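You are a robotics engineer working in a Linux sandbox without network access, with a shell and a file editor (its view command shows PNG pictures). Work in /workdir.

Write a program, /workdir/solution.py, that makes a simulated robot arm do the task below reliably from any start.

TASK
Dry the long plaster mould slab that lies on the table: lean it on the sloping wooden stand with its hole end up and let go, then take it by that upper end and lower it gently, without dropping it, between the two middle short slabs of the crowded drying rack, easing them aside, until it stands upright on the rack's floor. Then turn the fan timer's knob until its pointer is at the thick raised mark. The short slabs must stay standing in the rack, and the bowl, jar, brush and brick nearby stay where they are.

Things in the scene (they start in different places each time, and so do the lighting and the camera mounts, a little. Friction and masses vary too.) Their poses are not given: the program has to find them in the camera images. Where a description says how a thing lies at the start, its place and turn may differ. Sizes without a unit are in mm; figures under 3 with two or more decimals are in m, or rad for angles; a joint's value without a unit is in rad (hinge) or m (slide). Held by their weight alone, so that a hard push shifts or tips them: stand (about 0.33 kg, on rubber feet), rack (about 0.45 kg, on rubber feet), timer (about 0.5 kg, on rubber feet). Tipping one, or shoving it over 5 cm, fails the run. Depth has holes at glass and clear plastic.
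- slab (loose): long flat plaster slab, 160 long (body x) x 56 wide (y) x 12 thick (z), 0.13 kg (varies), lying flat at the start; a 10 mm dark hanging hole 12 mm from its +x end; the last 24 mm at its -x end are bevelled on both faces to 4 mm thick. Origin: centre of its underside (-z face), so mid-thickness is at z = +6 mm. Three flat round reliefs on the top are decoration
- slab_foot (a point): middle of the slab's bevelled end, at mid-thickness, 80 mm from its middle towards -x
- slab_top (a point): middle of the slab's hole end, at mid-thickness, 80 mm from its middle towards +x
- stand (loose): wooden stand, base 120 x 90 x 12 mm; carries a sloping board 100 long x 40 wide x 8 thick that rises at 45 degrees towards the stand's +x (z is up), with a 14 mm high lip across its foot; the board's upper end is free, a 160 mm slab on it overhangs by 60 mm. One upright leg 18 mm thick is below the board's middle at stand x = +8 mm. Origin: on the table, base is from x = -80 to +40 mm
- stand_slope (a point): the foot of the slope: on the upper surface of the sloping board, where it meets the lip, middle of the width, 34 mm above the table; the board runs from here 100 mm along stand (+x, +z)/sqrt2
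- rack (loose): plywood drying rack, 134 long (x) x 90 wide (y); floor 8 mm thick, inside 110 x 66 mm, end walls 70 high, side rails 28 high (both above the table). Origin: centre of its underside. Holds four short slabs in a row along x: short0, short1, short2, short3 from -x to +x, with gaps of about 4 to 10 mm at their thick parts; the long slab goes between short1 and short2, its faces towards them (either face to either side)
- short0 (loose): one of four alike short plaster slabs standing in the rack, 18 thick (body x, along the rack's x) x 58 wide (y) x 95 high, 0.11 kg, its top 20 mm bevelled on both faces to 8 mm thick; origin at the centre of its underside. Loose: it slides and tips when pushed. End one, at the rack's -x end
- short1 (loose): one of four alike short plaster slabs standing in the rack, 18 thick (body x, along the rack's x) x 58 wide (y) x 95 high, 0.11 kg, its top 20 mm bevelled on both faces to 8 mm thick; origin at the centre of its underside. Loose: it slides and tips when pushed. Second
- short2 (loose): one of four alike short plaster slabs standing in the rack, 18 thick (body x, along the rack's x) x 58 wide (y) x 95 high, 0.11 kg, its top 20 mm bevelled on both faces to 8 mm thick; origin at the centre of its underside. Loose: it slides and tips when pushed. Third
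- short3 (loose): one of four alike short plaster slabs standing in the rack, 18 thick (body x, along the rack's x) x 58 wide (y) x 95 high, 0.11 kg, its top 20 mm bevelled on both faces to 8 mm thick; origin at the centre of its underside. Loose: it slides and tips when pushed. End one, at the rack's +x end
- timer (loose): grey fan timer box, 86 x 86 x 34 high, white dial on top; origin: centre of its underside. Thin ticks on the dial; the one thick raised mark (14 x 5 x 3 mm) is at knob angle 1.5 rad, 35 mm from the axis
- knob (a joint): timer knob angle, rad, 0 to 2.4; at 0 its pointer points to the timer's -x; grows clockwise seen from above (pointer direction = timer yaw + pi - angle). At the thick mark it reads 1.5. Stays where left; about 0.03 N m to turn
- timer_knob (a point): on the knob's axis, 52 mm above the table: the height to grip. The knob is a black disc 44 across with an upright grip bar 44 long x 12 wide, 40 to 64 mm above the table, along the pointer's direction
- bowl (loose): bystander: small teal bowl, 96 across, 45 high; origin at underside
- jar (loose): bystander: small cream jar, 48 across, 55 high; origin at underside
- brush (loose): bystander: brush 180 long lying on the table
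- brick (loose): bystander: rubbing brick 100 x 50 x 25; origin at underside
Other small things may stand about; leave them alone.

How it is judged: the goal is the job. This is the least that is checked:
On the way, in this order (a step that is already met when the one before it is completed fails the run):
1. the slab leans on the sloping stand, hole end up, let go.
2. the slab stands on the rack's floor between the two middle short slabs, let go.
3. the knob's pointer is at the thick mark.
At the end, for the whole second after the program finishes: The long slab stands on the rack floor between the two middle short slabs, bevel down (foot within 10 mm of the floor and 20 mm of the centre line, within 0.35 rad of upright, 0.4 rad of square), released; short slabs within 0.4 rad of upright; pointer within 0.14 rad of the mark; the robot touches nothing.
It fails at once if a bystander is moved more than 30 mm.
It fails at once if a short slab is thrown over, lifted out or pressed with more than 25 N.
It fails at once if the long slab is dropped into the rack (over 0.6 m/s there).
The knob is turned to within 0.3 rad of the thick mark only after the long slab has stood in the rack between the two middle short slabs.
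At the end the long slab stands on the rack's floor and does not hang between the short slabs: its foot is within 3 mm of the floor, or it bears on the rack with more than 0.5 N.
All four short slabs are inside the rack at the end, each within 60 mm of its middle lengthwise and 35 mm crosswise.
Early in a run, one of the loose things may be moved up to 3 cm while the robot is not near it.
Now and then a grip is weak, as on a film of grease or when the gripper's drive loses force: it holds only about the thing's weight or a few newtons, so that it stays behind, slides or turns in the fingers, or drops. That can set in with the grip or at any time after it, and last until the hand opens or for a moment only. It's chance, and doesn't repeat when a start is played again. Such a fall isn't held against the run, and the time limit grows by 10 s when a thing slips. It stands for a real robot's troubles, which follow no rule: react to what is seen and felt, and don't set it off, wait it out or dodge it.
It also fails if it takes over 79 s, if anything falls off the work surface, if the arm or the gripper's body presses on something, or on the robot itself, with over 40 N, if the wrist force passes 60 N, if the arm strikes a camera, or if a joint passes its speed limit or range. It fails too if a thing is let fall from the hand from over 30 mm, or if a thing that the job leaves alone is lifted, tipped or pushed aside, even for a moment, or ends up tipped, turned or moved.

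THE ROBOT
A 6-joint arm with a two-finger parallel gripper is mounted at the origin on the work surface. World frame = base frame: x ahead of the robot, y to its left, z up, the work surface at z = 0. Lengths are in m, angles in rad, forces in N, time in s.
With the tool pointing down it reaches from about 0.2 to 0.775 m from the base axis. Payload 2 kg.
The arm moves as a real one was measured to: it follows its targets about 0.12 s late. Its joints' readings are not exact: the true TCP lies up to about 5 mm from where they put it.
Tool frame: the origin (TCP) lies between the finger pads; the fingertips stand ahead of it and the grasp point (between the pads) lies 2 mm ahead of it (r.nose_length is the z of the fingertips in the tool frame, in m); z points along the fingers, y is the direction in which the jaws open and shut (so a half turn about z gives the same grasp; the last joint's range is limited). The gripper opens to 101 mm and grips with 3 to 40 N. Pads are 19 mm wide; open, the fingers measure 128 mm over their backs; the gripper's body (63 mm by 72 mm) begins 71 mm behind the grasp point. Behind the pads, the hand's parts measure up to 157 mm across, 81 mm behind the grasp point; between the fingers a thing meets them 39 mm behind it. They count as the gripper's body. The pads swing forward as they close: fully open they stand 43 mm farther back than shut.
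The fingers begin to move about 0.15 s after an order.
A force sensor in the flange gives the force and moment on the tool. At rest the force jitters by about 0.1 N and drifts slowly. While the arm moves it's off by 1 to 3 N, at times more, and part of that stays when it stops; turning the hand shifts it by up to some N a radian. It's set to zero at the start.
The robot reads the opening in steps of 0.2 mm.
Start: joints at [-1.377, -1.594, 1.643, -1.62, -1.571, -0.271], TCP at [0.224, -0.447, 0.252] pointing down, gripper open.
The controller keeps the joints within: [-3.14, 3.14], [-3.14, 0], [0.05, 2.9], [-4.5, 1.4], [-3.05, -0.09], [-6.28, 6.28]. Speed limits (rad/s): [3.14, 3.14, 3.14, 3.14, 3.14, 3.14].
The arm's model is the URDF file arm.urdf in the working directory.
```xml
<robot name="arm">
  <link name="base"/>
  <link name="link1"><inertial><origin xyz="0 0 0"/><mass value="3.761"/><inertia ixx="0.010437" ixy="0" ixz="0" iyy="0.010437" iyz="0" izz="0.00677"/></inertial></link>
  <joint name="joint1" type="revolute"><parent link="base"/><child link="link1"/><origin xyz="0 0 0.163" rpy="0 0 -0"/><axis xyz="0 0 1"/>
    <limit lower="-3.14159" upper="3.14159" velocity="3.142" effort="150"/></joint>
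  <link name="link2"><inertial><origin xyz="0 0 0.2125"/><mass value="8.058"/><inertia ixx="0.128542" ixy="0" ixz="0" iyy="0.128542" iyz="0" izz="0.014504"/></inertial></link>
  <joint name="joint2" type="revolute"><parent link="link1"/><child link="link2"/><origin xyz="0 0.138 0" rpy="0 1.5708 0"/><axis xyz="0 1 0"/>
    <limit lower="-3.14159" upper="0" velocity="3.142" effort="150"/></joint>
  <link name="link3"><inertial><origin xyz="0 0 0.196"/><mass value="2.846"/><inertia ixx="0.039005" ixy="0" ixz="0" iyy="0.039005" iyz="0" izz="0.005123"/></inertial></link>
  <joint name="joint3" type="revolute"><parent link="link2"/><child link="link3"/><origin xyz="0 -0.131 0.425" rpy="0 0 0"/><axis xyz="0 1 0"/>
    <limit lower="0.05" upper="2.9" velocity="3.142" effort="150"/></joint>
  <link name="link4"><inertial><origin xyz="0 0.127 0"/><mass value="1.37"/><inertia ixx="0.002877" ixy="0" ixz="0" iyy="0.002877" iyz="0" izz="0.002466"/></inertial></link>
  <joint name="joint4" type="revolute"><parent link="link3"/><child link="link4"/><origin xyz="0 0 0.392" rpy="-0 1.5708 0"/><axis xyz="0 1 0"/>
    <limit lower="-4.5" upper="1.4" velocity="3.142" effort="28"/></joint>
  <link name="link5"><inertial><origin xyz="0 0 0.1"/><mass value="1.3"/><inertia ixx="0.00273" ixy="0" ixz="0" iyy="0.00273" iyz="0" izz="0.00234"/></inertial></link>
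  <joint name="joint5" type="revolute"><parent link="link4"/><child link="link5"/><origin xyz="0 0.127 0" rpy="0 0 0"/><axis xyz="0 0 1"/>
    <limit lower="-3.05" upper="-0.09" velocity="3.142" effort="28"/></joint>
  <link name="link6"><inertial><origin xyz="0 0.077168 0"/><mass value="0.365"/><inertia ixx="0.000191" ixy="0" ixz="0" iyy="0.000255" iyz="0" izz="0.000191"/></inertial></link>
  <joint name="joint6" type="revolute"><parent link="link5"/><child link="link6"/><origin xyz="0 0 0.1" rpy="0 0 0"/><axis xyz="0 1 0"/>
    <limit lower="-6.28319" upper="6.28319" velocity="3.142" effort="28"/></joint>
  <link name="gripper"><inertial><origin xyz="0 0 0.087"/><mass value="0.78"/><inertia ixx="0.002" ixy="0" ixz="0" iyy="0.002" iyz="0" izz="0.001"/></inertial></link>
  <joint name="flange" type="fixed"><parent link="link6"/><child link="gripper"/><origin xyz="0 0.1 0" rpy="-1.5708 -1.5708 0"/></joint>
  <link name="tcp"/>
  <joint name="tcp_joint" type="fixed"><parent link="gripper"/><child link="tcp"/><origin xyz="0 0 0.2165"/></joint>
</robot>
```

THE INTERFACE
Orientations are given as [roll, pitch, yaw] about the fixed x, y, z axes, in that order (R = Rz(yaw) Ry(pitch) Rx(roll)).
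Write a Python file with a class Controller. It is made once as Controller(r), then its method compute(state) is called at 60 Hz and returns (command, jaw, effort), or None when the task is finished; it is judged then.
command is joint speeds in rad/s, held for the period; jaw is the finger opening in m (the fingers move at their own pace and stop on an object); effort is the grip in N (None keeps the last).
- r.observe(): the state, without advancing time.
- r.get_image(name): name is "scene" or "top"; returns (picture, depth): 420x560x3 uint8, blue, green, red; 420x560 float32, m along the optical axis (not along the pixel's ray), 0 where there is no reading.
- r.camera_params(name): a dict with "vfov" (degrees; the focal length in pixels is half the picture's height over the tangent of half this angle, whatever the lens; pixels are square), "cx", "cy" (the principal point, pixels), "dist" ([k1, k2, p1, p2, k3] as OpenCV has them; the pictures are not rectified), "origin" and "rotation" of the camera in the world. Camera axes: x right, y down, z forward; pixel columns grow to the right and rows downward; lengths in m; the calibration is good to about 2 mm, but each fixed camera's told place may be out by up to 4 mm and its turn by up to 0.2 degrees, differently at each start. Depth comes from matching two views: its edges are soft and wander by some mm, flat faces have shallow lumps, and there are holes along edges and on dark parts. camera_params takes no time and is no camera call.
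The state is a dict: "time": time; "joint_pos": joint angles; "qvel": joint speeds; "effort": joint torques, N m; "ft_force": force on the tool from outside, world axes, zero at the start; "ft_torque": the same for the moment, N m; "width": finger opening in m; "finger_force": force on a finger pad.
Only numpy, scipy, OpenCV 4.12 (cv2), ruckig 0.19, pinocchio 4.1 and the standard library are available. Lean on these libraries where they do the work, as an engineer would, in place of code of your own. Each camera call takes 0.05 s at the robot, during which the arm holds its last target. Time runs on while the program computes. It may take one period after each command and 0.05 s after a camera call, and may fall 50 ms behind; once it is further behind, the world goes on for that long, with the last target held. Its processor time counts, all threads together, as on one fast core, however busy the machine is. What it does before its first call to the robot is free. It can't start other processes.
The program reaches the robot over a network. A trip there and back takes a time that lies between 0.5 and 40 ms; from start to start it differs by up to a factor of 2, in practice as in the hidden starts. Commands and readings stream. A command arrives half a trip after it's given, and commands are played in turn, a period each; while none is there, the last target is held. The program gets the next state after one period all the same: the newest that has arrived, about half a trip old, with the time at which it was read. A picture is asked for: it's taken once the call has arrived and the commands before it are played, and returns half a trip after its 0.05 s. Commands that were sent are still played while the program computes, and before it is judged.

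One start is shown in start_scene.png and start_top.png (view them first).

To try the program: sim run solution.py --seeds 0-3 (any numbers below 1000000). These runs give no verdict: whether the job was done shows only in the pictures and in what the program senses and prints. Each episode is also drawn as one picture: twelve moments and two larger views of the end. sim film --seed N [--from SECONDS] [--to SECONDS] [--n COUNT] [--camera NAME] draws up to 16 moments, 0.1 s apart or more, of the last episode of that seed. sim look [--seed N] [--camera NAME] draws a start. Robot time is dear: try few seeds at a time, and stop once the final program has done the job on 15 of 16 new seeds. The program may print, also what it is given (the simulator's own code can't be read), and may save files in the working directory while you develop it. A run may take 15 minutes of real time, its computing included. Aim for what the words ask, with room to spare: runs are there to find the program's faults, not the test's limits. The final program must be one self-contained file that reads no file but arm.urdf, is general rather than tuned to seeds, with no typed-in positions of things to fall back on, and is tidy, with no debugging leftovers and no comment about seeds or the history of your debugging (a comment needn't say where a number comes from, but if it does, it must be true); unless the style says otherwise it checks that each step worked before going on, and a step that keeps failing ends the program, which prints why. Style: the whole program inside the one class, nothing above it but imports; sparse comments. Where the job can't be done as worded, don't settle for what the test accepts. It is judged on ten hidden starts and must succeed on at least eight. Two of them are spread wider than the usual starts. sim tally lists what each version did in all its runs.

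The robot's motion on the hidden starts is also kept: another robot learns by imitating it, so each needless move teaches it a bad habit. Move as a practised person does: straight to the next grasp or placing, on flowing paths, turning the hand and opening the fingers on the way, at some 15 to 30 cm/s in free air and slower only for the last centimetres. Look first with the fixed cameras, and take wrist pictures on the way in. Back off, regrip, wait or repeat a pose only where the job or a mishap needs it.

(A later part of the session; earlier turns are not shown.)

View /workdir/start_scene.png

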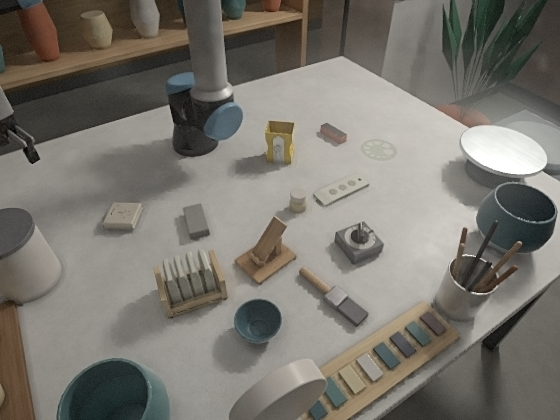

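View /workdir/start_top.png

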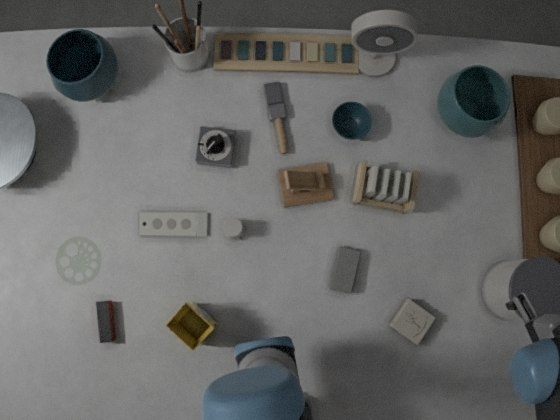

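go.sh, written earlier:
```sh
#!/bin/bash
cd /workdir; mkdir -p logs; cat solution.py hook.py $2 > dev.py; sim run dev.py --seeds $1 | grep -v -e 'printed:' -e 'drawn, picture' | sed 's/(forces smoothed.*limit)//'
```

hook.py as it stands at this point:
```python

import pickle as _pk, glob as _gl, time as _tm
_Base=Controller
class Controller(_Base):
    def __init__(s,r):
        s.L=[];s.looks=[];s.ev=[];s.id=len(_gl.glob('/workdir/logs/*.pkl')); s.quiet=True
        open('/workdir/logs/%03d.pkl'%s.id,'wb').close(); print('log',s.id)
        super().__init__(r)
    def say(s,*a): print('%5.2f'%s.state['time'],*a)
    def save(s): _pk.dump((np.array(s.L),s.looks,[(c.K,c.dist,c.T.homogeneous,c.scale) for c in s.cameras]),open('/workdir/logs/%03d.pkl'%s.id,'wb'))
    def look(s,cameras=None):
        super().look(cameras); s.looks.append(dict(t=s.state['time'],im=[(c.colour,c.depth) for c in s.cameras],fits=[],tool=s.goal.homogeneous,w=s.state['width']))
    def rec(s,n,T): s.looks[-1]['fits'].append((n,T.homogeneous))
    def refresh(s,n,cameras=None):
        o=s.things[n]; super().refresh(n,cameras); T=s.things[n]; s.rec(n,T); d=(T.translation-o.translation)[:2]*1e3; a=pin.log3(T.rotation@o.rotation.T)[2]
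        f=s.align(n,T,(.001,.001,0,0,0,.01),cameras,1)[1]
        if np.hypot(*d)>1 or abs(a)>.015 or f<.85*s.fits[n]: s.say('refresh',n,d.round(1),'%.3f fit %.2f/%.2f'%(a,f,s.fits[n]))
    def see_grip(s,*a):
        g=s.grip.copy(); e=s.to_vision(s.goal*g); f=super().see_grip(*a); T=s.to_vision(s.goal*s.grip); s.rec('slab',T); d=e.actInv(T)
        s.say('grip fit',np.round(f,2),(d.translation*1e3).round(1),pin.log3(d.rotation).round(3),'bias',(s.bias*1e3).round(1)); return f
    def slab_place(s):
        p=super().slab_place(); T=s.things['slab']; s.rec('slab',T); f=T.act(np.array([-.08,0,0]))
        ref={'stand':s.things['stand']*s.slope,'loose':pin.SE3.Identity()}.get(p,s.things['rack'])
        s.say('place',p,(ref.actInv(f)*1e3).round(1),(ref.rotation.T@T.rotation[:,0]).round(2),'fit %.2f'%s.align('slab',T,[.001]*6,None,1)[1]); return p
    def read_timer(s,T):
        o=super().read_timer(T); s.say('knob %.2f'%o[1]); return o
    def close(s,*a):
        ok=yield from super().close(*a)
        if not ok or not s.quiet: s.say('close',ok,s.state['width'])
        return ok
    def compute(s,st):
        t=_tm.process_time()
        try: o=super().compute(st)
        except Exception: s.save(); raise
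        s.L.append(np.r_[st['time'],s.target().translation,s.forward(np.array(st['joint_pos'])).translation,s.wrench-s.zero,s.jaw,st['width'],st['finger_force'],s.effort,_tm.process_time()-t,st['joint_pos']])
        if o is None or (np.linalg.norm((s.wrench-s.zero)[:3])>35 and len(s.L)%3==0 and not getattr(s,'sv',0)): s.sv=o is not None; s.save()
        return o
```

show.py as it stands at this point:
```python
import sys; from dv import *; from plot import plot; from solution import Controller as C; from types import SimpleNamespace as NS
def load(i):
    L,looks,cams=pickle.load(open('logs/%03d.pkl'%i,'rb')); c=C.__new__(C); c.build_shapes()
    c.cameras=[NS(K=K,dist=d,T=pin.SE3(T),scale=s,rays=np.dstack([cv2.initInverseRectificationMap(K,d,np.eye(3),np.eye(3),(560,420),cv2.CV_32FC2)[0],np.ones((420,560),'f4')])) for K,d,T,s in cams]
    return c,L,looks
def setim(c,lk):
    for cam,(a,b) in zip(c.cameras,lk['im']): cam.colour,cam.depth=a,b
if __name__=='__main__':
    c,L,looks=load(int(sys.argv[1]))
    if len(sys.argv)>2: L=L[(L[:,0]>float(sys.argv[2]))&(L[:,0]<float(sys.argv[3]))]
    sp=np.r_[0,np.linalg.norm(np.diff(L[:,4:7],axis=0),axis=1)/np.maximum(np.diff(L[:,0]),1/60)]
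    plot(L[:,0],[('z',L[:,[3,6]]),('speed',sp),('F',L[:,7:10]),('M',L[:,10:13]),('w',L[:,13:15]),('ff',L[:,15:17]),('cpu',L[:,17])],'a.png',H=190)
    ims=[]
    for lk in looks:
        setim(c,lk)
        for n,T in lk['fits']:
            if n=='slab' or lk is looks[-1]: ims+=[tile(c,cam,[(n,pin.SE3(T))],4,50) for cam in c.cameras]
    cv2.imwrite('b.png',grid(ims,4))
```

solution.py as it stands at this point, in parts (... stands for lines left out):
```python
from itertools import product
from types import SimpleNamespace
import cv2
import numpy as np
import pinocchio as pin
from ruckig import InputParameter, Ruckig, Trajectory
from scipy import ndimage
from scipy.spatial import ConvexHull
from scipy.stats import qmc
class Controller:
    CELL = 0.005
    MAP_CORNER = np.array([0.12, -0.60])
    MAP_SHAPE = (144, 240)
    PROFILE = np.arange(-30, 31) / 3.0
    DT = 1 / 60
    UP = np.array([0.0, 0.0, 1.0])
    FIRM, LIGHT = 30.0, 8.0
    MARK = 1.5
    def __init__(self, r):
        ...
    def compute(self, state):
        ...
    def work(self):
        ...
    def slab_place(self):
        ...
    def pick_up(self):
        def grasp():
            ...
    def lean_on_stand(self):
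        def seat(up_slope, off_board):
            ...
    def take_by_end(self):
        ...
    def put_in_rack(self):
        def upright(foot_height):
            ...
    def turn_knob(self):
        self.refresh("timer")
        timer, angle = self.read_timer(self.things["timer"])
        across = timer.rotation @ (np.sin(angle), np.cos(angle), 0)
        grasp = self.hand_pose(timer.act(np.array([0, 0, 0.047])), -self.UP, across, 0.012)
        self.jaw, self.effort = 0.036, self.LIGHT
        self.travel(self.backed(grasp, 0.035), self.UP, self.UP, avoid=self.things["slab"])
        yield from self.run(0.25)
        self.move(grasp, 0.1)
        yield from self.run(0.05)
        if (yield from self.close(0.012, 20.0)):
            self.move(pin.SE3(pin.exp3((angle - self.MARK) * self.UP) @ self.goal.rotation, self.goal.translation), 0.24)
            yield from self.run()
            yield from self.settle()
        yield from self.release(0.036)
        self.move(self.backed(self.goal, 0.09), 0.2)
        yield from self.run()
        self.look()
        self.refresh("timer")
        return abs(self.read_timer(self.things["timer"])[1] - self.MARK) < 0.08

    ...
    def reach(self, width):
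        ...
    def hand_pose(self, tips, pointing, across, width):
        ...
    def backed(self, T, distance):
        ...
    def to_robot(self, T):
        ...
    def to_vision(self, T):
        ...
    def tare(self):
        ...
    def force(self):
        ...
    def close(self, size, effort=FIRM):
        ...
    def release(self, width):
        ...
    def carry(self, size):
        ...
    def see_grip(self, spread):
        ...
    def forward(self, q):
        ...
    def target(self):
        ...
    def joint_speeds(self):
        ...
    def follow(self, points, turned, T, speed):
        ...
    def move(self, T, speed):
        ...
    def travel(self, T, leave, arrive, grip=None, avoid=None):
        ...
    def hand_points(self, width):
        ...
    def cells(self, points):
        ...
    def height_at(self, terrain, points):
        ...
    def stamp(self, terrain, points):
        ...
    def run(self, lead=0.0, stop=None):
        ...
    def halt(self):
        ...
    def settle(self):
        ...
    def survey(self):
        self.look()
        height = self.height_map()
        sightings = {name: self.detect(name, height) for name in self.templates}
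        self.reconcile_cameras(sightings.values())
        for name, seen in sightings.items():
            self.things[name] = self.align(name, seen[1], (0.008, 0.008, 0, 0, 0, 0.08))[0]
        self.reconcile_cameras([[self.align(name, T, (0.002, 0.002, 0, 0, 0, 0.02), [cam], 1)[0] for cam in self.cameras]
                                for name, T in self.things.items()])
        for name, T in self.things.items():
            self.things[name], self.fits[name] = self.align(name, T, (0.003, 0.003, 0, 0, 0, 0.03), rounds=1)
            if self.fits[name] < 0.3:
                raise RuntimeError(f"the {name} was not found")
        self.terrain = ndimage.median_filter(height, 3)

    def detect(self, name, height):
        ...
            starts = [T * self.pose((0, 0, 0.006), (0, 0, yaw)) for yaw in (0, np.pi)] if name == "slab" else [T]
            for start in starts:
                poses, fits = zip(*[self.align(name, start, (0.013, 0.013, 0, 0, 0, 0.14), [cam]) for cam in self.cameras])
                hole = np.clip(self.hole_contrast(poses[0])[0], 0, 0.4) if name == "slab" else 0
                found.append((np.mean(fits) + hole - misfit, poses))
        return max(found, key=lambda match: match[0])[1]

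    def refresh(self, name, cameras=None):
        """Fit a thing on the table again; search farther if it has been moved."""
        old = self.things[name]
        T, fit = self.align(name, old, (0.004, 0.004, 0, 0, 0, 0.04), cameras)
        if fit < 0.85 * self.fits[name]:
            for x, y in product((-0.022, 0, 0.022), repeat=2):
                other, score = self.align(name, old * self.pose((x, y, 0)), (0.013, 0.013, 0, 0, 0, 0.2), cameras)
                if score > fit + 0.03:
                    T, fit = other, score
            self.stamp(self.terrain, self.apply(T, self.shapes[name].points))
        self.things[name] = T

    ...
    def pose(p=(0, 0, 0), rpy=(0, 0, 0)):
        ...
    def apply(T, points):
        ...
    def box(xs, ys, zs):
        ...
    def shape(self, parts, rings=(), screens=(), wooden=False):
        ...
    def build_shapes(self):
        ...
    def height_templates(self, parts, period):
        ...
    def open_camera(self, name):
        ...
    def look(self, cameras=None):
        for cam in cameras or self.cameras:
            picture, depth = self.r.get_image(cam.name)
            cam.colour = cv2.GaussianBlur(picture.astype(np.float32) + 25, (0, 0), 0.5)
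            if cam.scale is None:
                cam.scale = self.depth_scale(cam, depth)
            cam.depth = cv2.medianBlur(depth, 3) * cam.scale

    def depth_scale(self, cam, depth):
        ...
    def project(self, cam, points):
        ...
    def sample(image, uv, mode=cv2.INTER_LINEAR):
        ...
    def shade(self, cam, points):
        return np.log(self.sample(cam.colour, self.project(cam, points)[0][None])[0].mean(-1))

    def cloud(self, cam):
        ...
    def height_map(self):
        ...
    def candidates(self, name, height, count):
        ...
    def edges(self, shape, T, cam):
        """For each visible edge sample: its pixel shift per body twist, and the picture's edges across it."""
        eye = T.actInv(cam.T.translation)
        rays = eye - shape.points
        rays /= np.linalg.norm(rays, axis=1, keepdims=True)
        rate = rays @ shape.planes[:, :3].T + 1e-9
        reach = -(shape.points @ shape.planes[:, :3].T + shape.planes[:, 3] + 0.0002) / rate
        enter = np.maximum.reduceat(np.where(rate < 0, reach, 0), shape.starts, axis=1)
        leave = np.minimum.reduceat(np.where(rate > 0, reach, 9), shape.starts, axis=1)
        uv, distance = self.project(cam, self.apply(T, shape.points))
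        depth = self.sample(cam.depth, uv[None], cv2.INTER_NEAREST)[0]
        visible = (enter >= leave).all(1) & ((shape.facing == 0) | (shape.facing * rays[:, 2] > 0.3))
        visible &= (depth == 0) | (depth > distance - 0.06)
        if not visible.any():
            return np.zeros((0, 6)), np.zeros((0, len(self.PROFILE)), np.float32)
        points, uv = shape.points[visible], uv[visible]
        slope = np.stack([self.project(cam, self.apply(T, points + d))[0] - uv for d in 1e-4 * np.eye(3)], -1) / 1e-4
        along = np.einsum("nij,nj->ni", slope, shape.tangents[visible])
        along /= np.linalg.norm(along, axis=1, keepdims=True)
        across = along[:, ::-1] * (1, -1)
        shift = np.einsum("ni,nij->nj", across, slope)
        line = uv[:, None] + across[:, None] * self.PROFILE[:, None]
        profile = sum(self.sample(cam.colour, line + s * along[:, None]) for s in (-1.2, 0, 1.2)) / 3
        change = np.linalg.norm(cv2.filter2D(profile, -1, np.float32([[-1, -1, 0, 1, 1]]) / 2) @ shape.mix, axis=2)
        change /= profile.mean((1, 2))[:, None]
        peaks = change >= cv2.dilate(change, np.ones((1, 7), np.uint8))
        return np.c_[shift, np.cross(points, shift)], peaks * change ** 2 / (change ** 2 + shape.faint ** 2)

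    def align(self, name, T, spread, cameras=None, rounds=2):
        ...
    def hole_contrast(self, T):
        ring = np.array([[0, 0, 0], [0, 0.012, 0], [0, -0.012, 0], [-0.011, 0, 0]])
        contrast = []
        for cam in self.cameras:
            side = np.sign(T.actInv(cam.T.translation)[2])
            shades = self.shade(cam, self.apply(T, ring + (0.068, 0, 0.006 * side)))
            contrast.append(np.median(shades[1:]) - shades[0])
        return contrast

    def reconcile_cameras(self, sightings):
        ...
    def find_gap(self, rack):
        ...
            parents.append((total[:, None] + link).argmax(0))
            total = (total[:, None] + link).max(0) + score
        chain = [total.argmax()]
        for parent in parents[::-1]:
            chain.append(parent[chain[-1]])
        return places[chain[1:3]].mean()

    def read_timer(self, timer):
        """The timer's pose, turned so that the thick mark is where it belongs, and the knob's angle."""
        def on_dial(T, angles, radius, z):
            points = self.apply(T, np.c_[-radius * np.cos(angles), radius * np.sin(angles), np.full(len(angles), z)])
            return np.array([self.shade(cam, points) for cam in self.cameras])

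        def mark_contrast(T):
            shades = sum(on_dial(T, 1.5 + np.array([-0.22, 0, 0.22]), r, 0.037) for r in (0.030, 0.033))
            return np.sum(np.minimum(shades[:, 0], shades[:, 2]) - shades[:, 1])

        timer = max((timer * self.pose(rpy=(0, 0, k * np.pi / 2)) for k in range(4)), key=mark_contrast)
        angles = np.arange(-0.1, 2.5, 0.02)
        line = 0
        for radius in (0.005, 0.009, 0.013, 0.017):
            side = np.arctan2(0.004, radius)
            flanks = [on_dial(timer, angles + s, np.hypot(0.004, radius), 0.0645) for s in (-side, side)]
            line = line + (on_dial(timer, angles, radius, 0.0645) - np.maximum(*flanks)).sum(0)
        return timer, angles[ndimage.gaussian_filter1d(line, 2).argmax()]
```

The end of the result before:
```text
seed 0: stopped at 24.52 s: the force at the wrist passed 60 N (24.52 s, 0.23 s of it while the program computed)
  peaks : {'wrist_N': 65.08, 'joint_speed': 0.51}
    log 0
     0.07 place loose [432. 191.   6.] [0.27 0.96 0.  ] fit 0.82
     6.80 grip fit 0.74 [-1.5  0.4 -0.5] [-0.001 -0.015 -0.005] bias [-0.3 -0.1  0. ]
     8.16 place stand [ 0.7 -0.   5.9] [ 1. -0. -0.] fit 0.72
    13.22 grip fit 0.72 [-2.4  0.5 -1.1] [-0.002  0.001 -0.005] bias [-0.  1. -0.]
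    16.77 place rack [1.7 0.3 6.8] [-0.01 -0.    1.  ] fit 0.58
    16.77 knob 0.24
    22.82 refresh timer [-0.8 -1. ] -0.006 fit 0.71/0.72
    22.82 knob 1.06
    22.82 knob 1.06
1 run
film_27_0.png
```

```bash
cd /workdir; python show.py 0
```

View /workdir/pics/film_27_0.png

View /workdir/a.png

View /workdir/b.png

```text
Traceback (most recent call last):
  File "/workdir/show.py", line 9, in <module>
    c,L,looks=load(int(sys.argv[1]))
              ~~~~^^^^^^^^^^^^^^^^^^
  File "/workdir/show.py", line 3, in load
    L,looks,cams=pickle.load(open('logs/%03d.pkl'%i,'rb')); c=C.__new__(C); c.build_shapes()
                 ~~~~~~~~~~~^^^^^^^^^^^^^^^^^^^^^^^^^^^^^^
EOFError: Ran out of input
```

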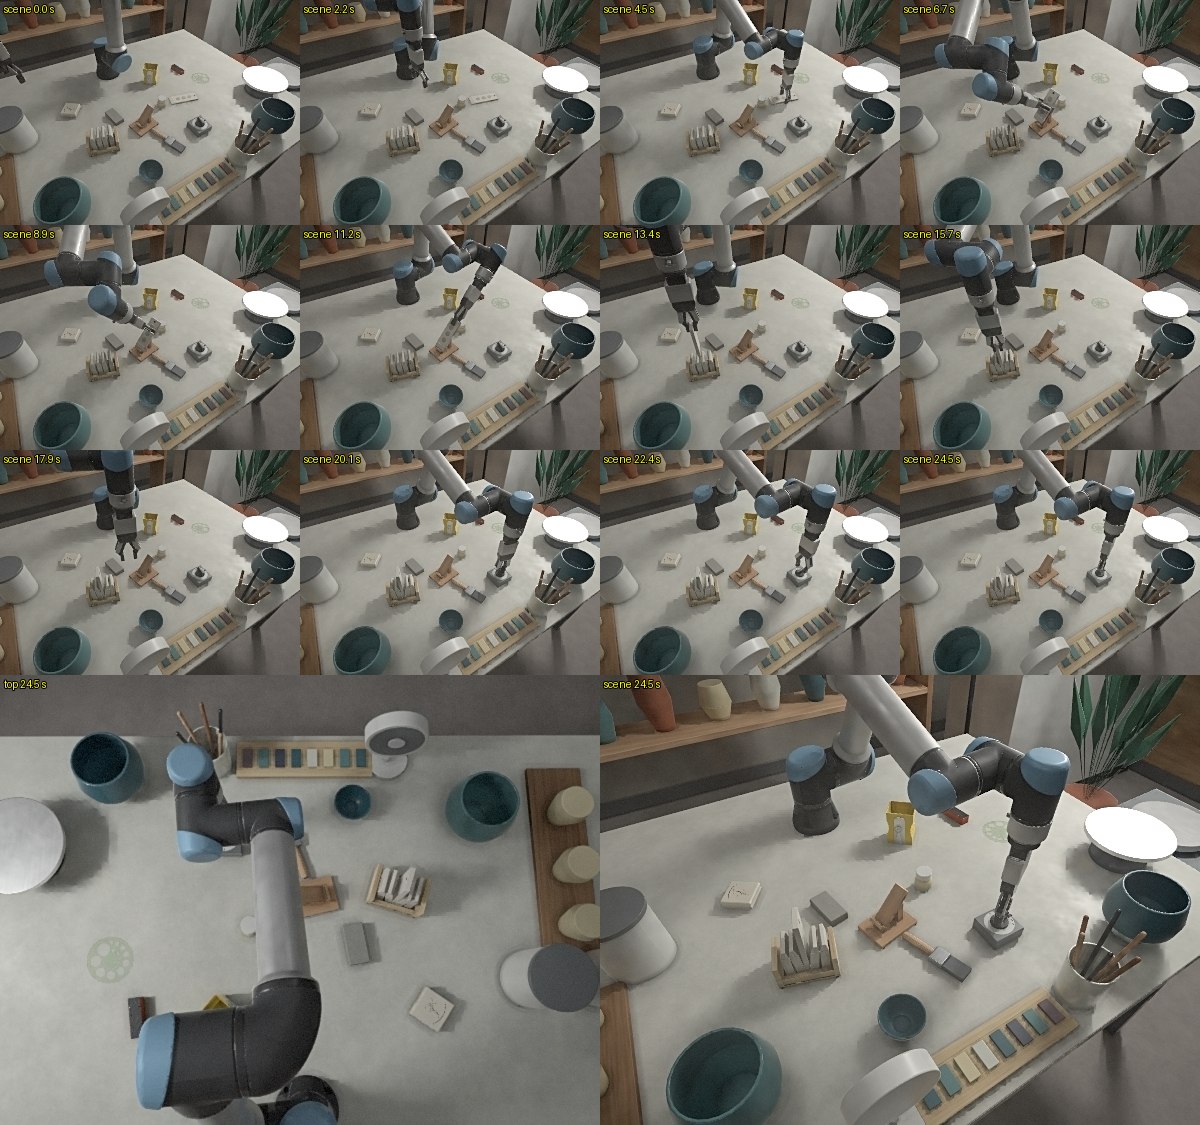

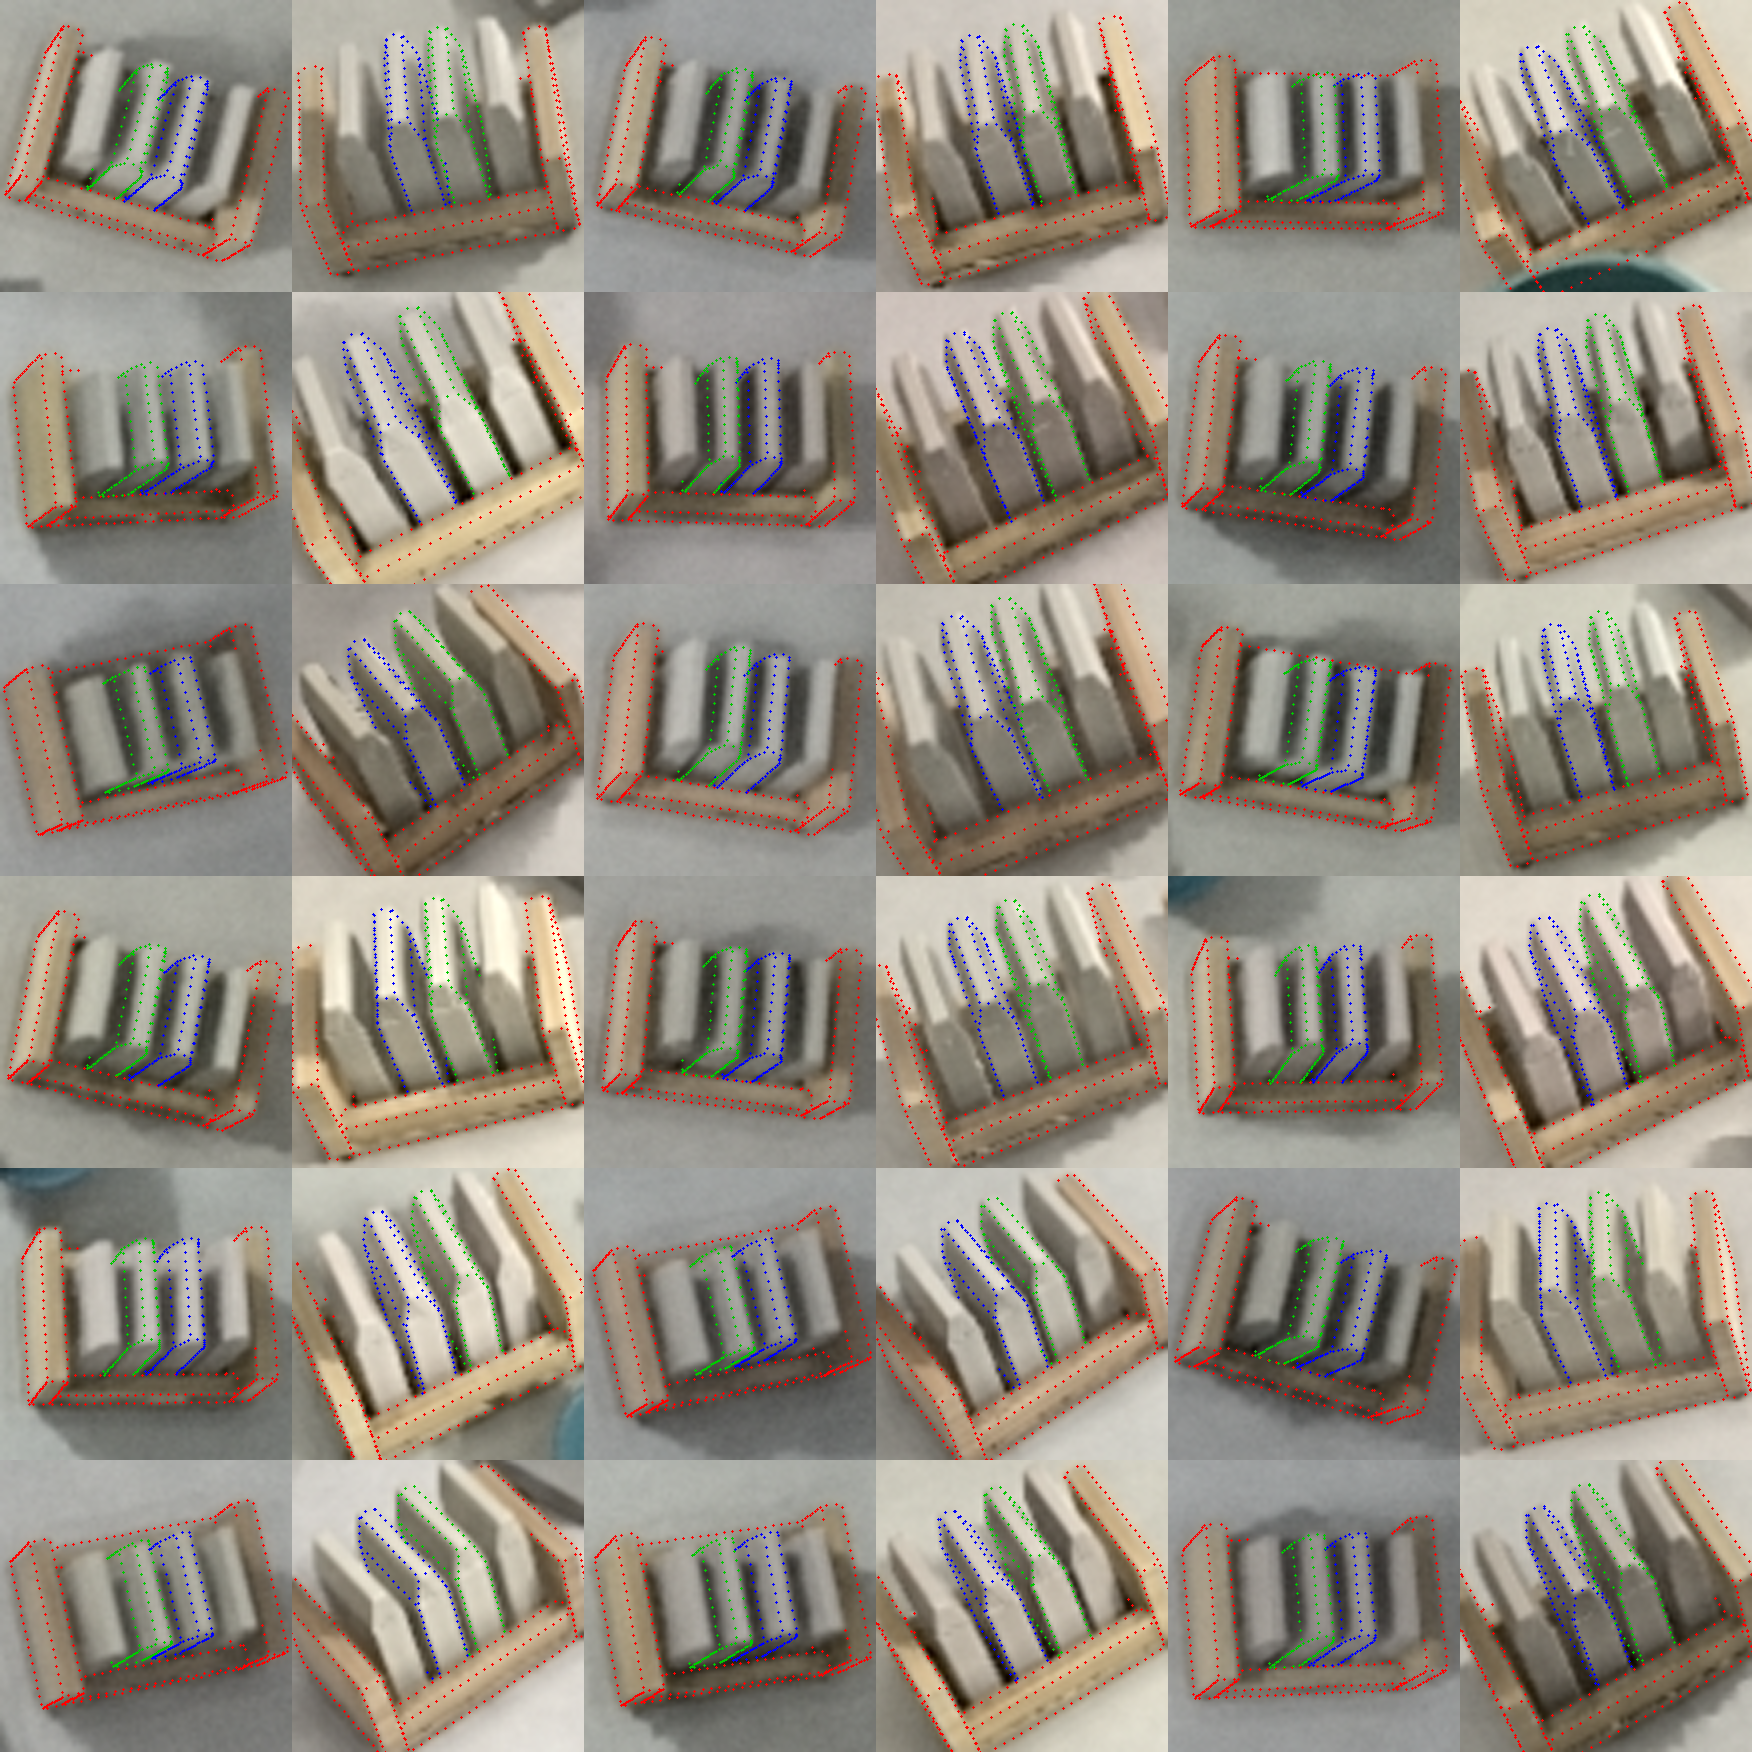

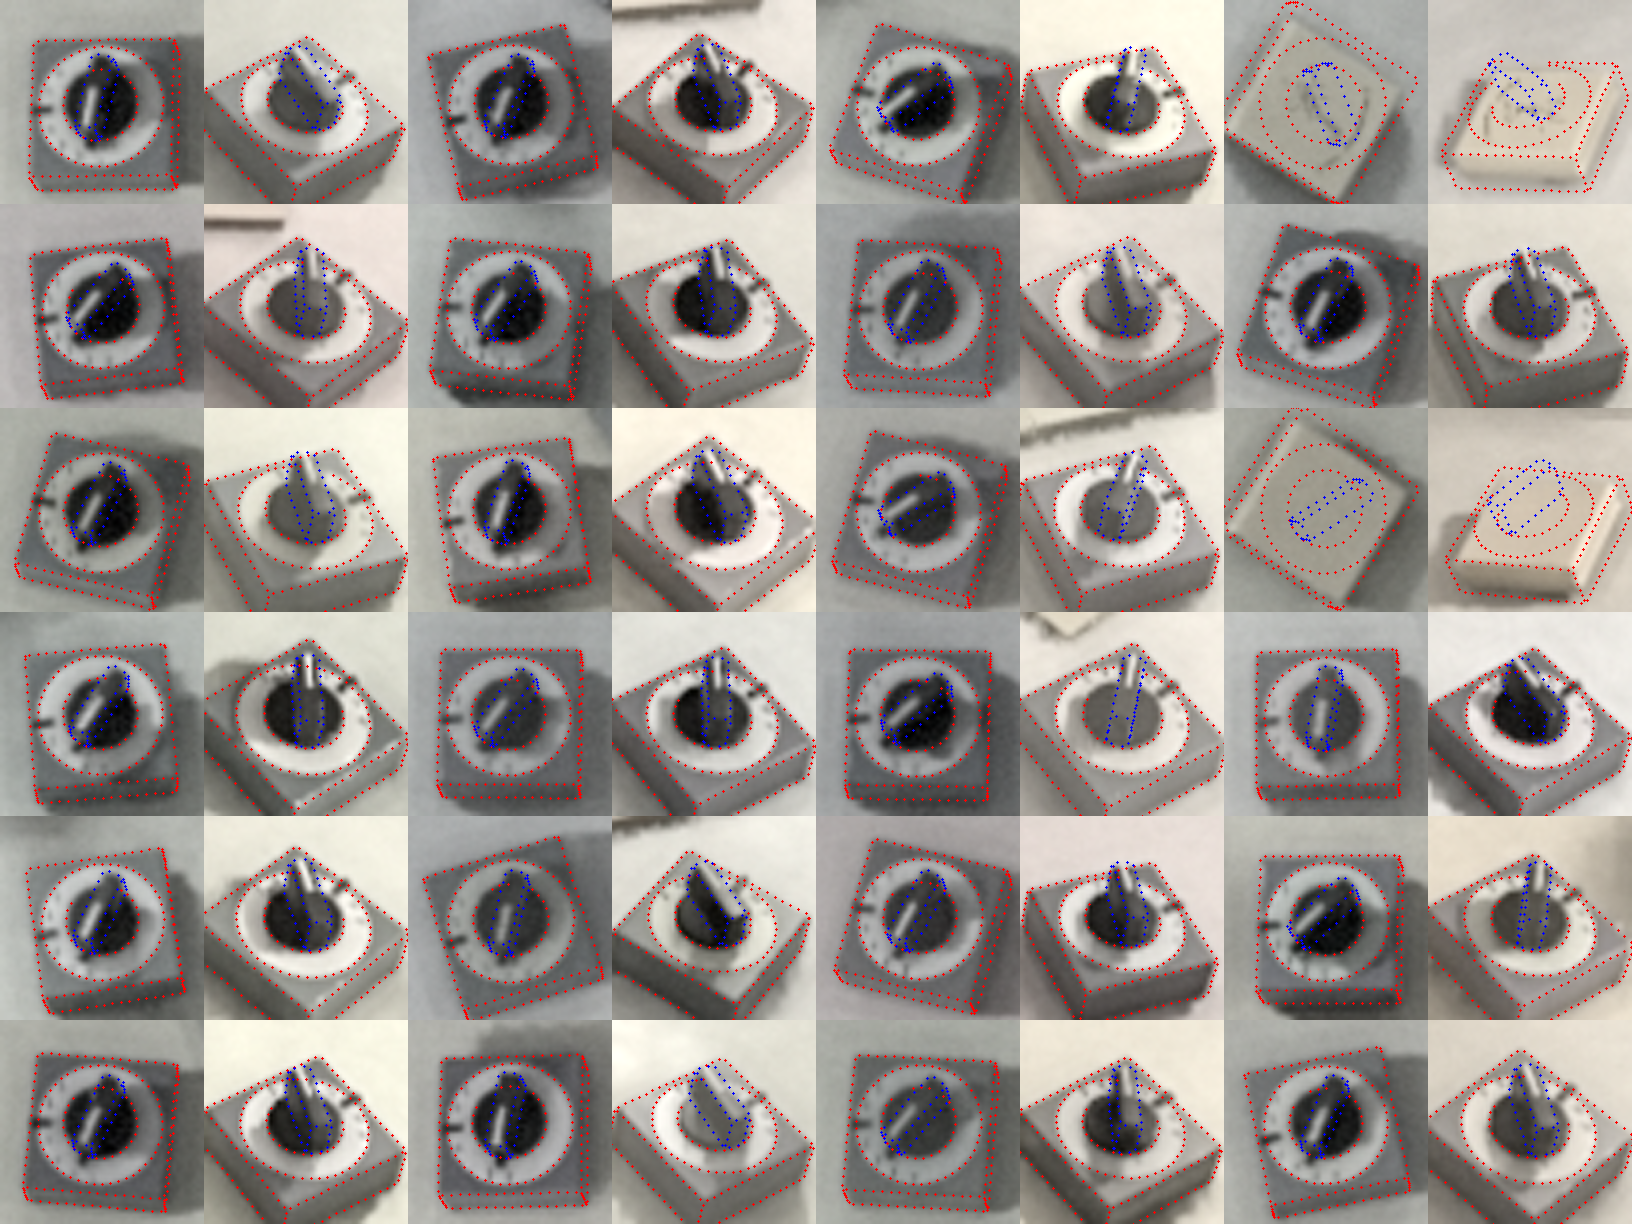

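```bash
cd /workdir; python - <<'E'
s=open('solution.py').read()
a=s.index("    def read_timer")
s=s[:a]+'''    def dial_shades(self, timer, angles, radius, z):
        points = self.apply(timer, np.c_[-radius * np.cos(angles), radius * np.sin(angles), np.full(len(angles), z)])
        return np.array([self.shade(cam, points) for cam in self.cameras])

    def mark_contrast(self, timer):
        shades = sum(self.dial_shades(timer, self.MARK + np.array([-0.22, 0, 0.22]), r, 0.037) for r in (0.030, 0.033))
        return np.nansum(np.minimum(shades[:, 0], shades[:, 2]) - shades[:, 1])

    def knob_angle(self):
        """The angle of the white line on the grip bar, or None if it is not seen."""
        timer, angles, line = self.things["timer"], np.arange(-0.1, 2.5, 0.02), 0
        for radius in (0.005, 0.009, 0.013, 0.017):
            side = np.arctan2(0.004, radius)
            flanks = [self.dial_shades(timer, angles + s, np.hypot(0.004, radius), 0.0645) for s in (-side, side)]
            line = line + np.nansum(self.dial_shades(timer, angles, radius, 0.0645) - np.maximum(*flanks), 0)
        line = ndimage.gaussian_filter1d(line, 2)
        return angles[line.argmax()] if line.max() > 0.3 else None
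'''
s=s.replace('''        return np.log(self.sample(cam.colour, self.project(cam, points)[0][None])[0].mean(-1))
''','''        """Log brightness at world points; NaN where something is in the way."""
        uv, clear = self.sight(cam, points)
        return np.where(clear, np.log(self.sample(cam.colour, uv[None])[0].mean(-1)), np.nan)

    def sight(self, cam, points):
        uv, distance = self.project(cam, points)
        depth = self.sample(cam.depth, uv[None], cv2.INTER_NEAREST)[0]
        return uv, (depth > distance - 0.06) | ((depth == 0) & (self.sample(cam.nearest, uv[None], cv2.INTER_NEAREST)[0] > distance - 0.1))
''')
s=s.replace('''        uv, distance = self.project(cam, self.apply(T, shape.points))
        depth = self.sample(cam.depth, uv[None], cv2.INTER_NEAREST)[0]
        visible = (enter >= leave).all(1) & ((shape.facing == 0) | (shape.facing * rays[:, 2] > 0.3))
        visible &= (depth == 0) | (depth > distance - 0.06)
''','''        uv, visible = self.sight(cam, self.apply(T, shape.points))
        visible &= (enter >= leave).all(1) & ((shape.facing == 0) | (shape.facing * rays[:, 2] > 0.3))
''')
s=s.replace("* cam.scale\n","* cam.scale\n            cam.nearest = cv2.erode(np.where(cam.depth > 0, cam.depth, 9), np.ones((9, 9), np.uint8))\n")
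s=s.replace("        return contrast\n","        return np.nan_to_num(contrast)\n")
s=s.replace('''        self.terrain = ndimage.median''','''        quarters = [self.things["timer"] * self.pose(rpy=(0, 0, k * np.pi / 2)) for k in range(4)]
        self.things["timer"] = max(quarters, key=self.mark_contrast)
        self.angle = self.knob_angle()
        if self.angle is None:
            raise RuntimeError("the knob's pointer was not seen")
        self.terrain = ndimage.median''')
s=s.replace('timer, angle = self.read_timer(self.things["timer"])','timer, angle = self.things["timer"], self.angle')
s=s.replace('''        return abs(self.read_timer(self.things["timer"])[1] - self.MARK) < 0.08''','''        self.angle = self.knob_angle()
        if self.angle is None:
            raise RuntimeError("the knob's pointer was not seen")
        return abs(self.angle - self.MARK) < 0.08''')
open('solution.py','w').write(s)
h=open('hook.py').read()
h=h.replace("open('/workdir/logs/%03d.pkl'%s.id,'wb').close()","s.fh=open('/workdir/logs/%03d.pkl'%s.id,'wb',0)")
a=h.index("    def save");b=h.index("    def refresh")
h=h[:a]+'''    def put(s,*a): s.fh.write(_pk.dumps(a))
    def look(s,cameras=None):
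        super().look(cameras); s.put('look',dict(t=s.state['time'],im=[(c.colour.astype('u2'),(c.depth*1e4).clip(0,65000).astype('u2')) for c in s.cameras],fits=[],tool=s.goal.homogeneous,w=s.state['width']))
    def rec(s,n,T): s.put('fit',n,T.homogeneous); s.put('cams',[(c.K,c.dist,c.T.homogeneous,c.scale) for c in s.cameras]); s.put('things',{k:v.homogeneous for k,v in s.things.items()})
'''+h[b:]
h=h.replace("""    def read_timer(s,T):
        o=super().read_timer(T); s.say('knob %.2f'%o[1]); return o""","""    def knob_angle(s):
        o=super().knob_angle(); s.say('knob',o and round(o,2)); return o""")
h=h.replace("""        try: o=super().compute(st)
        except Exception: s.save(); raise
        s.L.append(""","""        o=super().compute(st)
        s.put('L',""")
h=h[:h.index("        if o is None or")]+"        return o\n"
open('hook.py','w').write(h)
h=open('show.py').read()
h=h.replace("    L,looks,cams=pickle.load(open('logs/%03d.pkl'%i,'rb')); c=C.__new__(C); c.build_shapes()\n","""    f=open('logs/%03d.pkl'%i,'rb'); L=[];looks=[]
    while 1:
        try: k,*a=pickle.load(f)
        except Exception: break
        if k=='L': L.append(a[0])
        elif k=='look': looks.append(a[0])
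        elif k=='fit': looks[-1]['fits'].append(a)
        elif k=='things': looks[-1]['things']=a[0]
        else: cams=a[0]
    L=np.array(L); c=C.__new__(C); c.build_shapes()
""").replace("cam.colour,cam.depth=a,b","cam.colour,cam.depth=a.astype('f4'),b.astype('f4')/np.float32(1e4); cam.nearest=cv2.erode(np.where(cam.depth>0,cam.depth,9),np.ones((9,9),'u1'))")
open('show.py','w').write(h)
E
./go.sh 0-3; python show.py 1
```

```text
seed 0: ran (24.24 s, 0.23 s of it while the program computed)
  peaks : {'wrist_N': 7.35, 'joint_speed': 0.46}
    log 2
     0.07 knob 0.22
     0.07 place loose [432. 191.   6.] [0.27 0.96 0.  ] fit 0.82
     6.79 grip fit 0.74 [-1.5  0.3 -0.4] [-0.001 -0.014 -0.005] bias [-0.3 -0.1  0. ]
     8.13 place stand [0.7 0.3 5.8] [ 1. -0.  0.] fit 0.72
    13.20 grip fit 0.75 [-2.2 -0.  -1.3] [-0.003  0.001 -0.   ] bias [ 0.1  1.2 -0. ]
    16.72 place rack [1.3 0.  8.1] [-0.01  0.    1.  ] fit 0.58
    22.78 refresh timer [-0.9 -1.2] -0.005 fit 0.71/0.72
    22.78 knob 1.46
    Done: the slab stands in the rack and the pointer is at the mark.
seed 1: ran (28.13 s, 0.23 s of it while the program computed)
  peaks : {'wrist_N': 8.5, 'joint_speed': 0.44}
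    log 4
     0.07 knob 0.56
     0.07 place loose [480.2 170.2   6. ] [-0.33  0.94  0.  ] fit 0.61
     6.62 grip fit 0.66 [-4.4  3.  -3.1] [-0.002 -0.011 -0.004] bias [-3.  0.  0.]
     7.96 place stand [ 0.4 -0.1  5.7] [ 1. -0.  0.] fit 0.71
    13.43 grip fit 0.67 [-2.6 -2.6 -3.6] [ 0.002  0.002 -0.017] bias [-3.1  3.6 -0. ]
    16.67 place rack [-0.5 -1.4  9.4] [0.01 0.   1.  ] fit 0.65
    22.98 knob 1.38
    26.67 knob 1.42
    Done: the slab stands in the rack and the pointer is at the mark.
seed 2: ran (23.72 s, 0.28 s of it while the program computed)
  peaks : {'wrist_N': 7.18, 'joint_speed': 0.49}
    log 1
     0.06 knob 0.62
     0.06 place loose [475.5  97.7   6. ] [0.4  0.91 0.  ] fit 0.70
     4.41 refresh stand [ 9.6 27.7] 0.002 fit 0.57/0.56
     6.51 grip fit 0.7 [-2.1  0.7 -2.2] [-0.001 -0.008 -0.005] bias [-0.7  0.1  0. ]
     7.92 place stand [0.9 0.4 5.6] [ 1. -0.  0.] fit 0.69
    13.06 grip fit 0.69 [-4.3 -0.7 -2.3] [-0.001  0.    -0.005] bias [-0.2  2.3 -0. ]
    16.65 place rack [2.2 0.  7.5] [-0.01  0.    1.  ] fit 0.67
    22.23 knob 1.44
    Done: the slab stands in the rack and the pointer is at the mark.
seed 3: ran (24.2 s, 0.23 s of it while the program computed)
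  peaks : {'wrist_N': 6.65, 'joint_speed': 0.44}
    log 3
     0.06 knob 0.58
     0.06 place loose [509.   91.8   6. ] [-0.14  0.99  0.  ] fit 0.75
     6.34 grip fit 0.73 [-1.2  1.6 -0.2] [-0.002 -0.008 -0.008] bias [-1.6  0.1  0. ]
     7.69 place stand [0.2 0.3 6.2] [ 1. -0. -0.] fit 0.72
    13.03 grip fit 0.73 [-1.4 -1.5 -1.3] [ 0.    -0.002 -0.005] bias [-1.6  1.4  0. ]
    16.54 place rack [-4.8  1.3  7.1] [0.02 0.   1.  ] fit 0.64
    22.74 knob 1.42
    Done: the slab stands in the rack and the pointer is at the mark.
4 run
```

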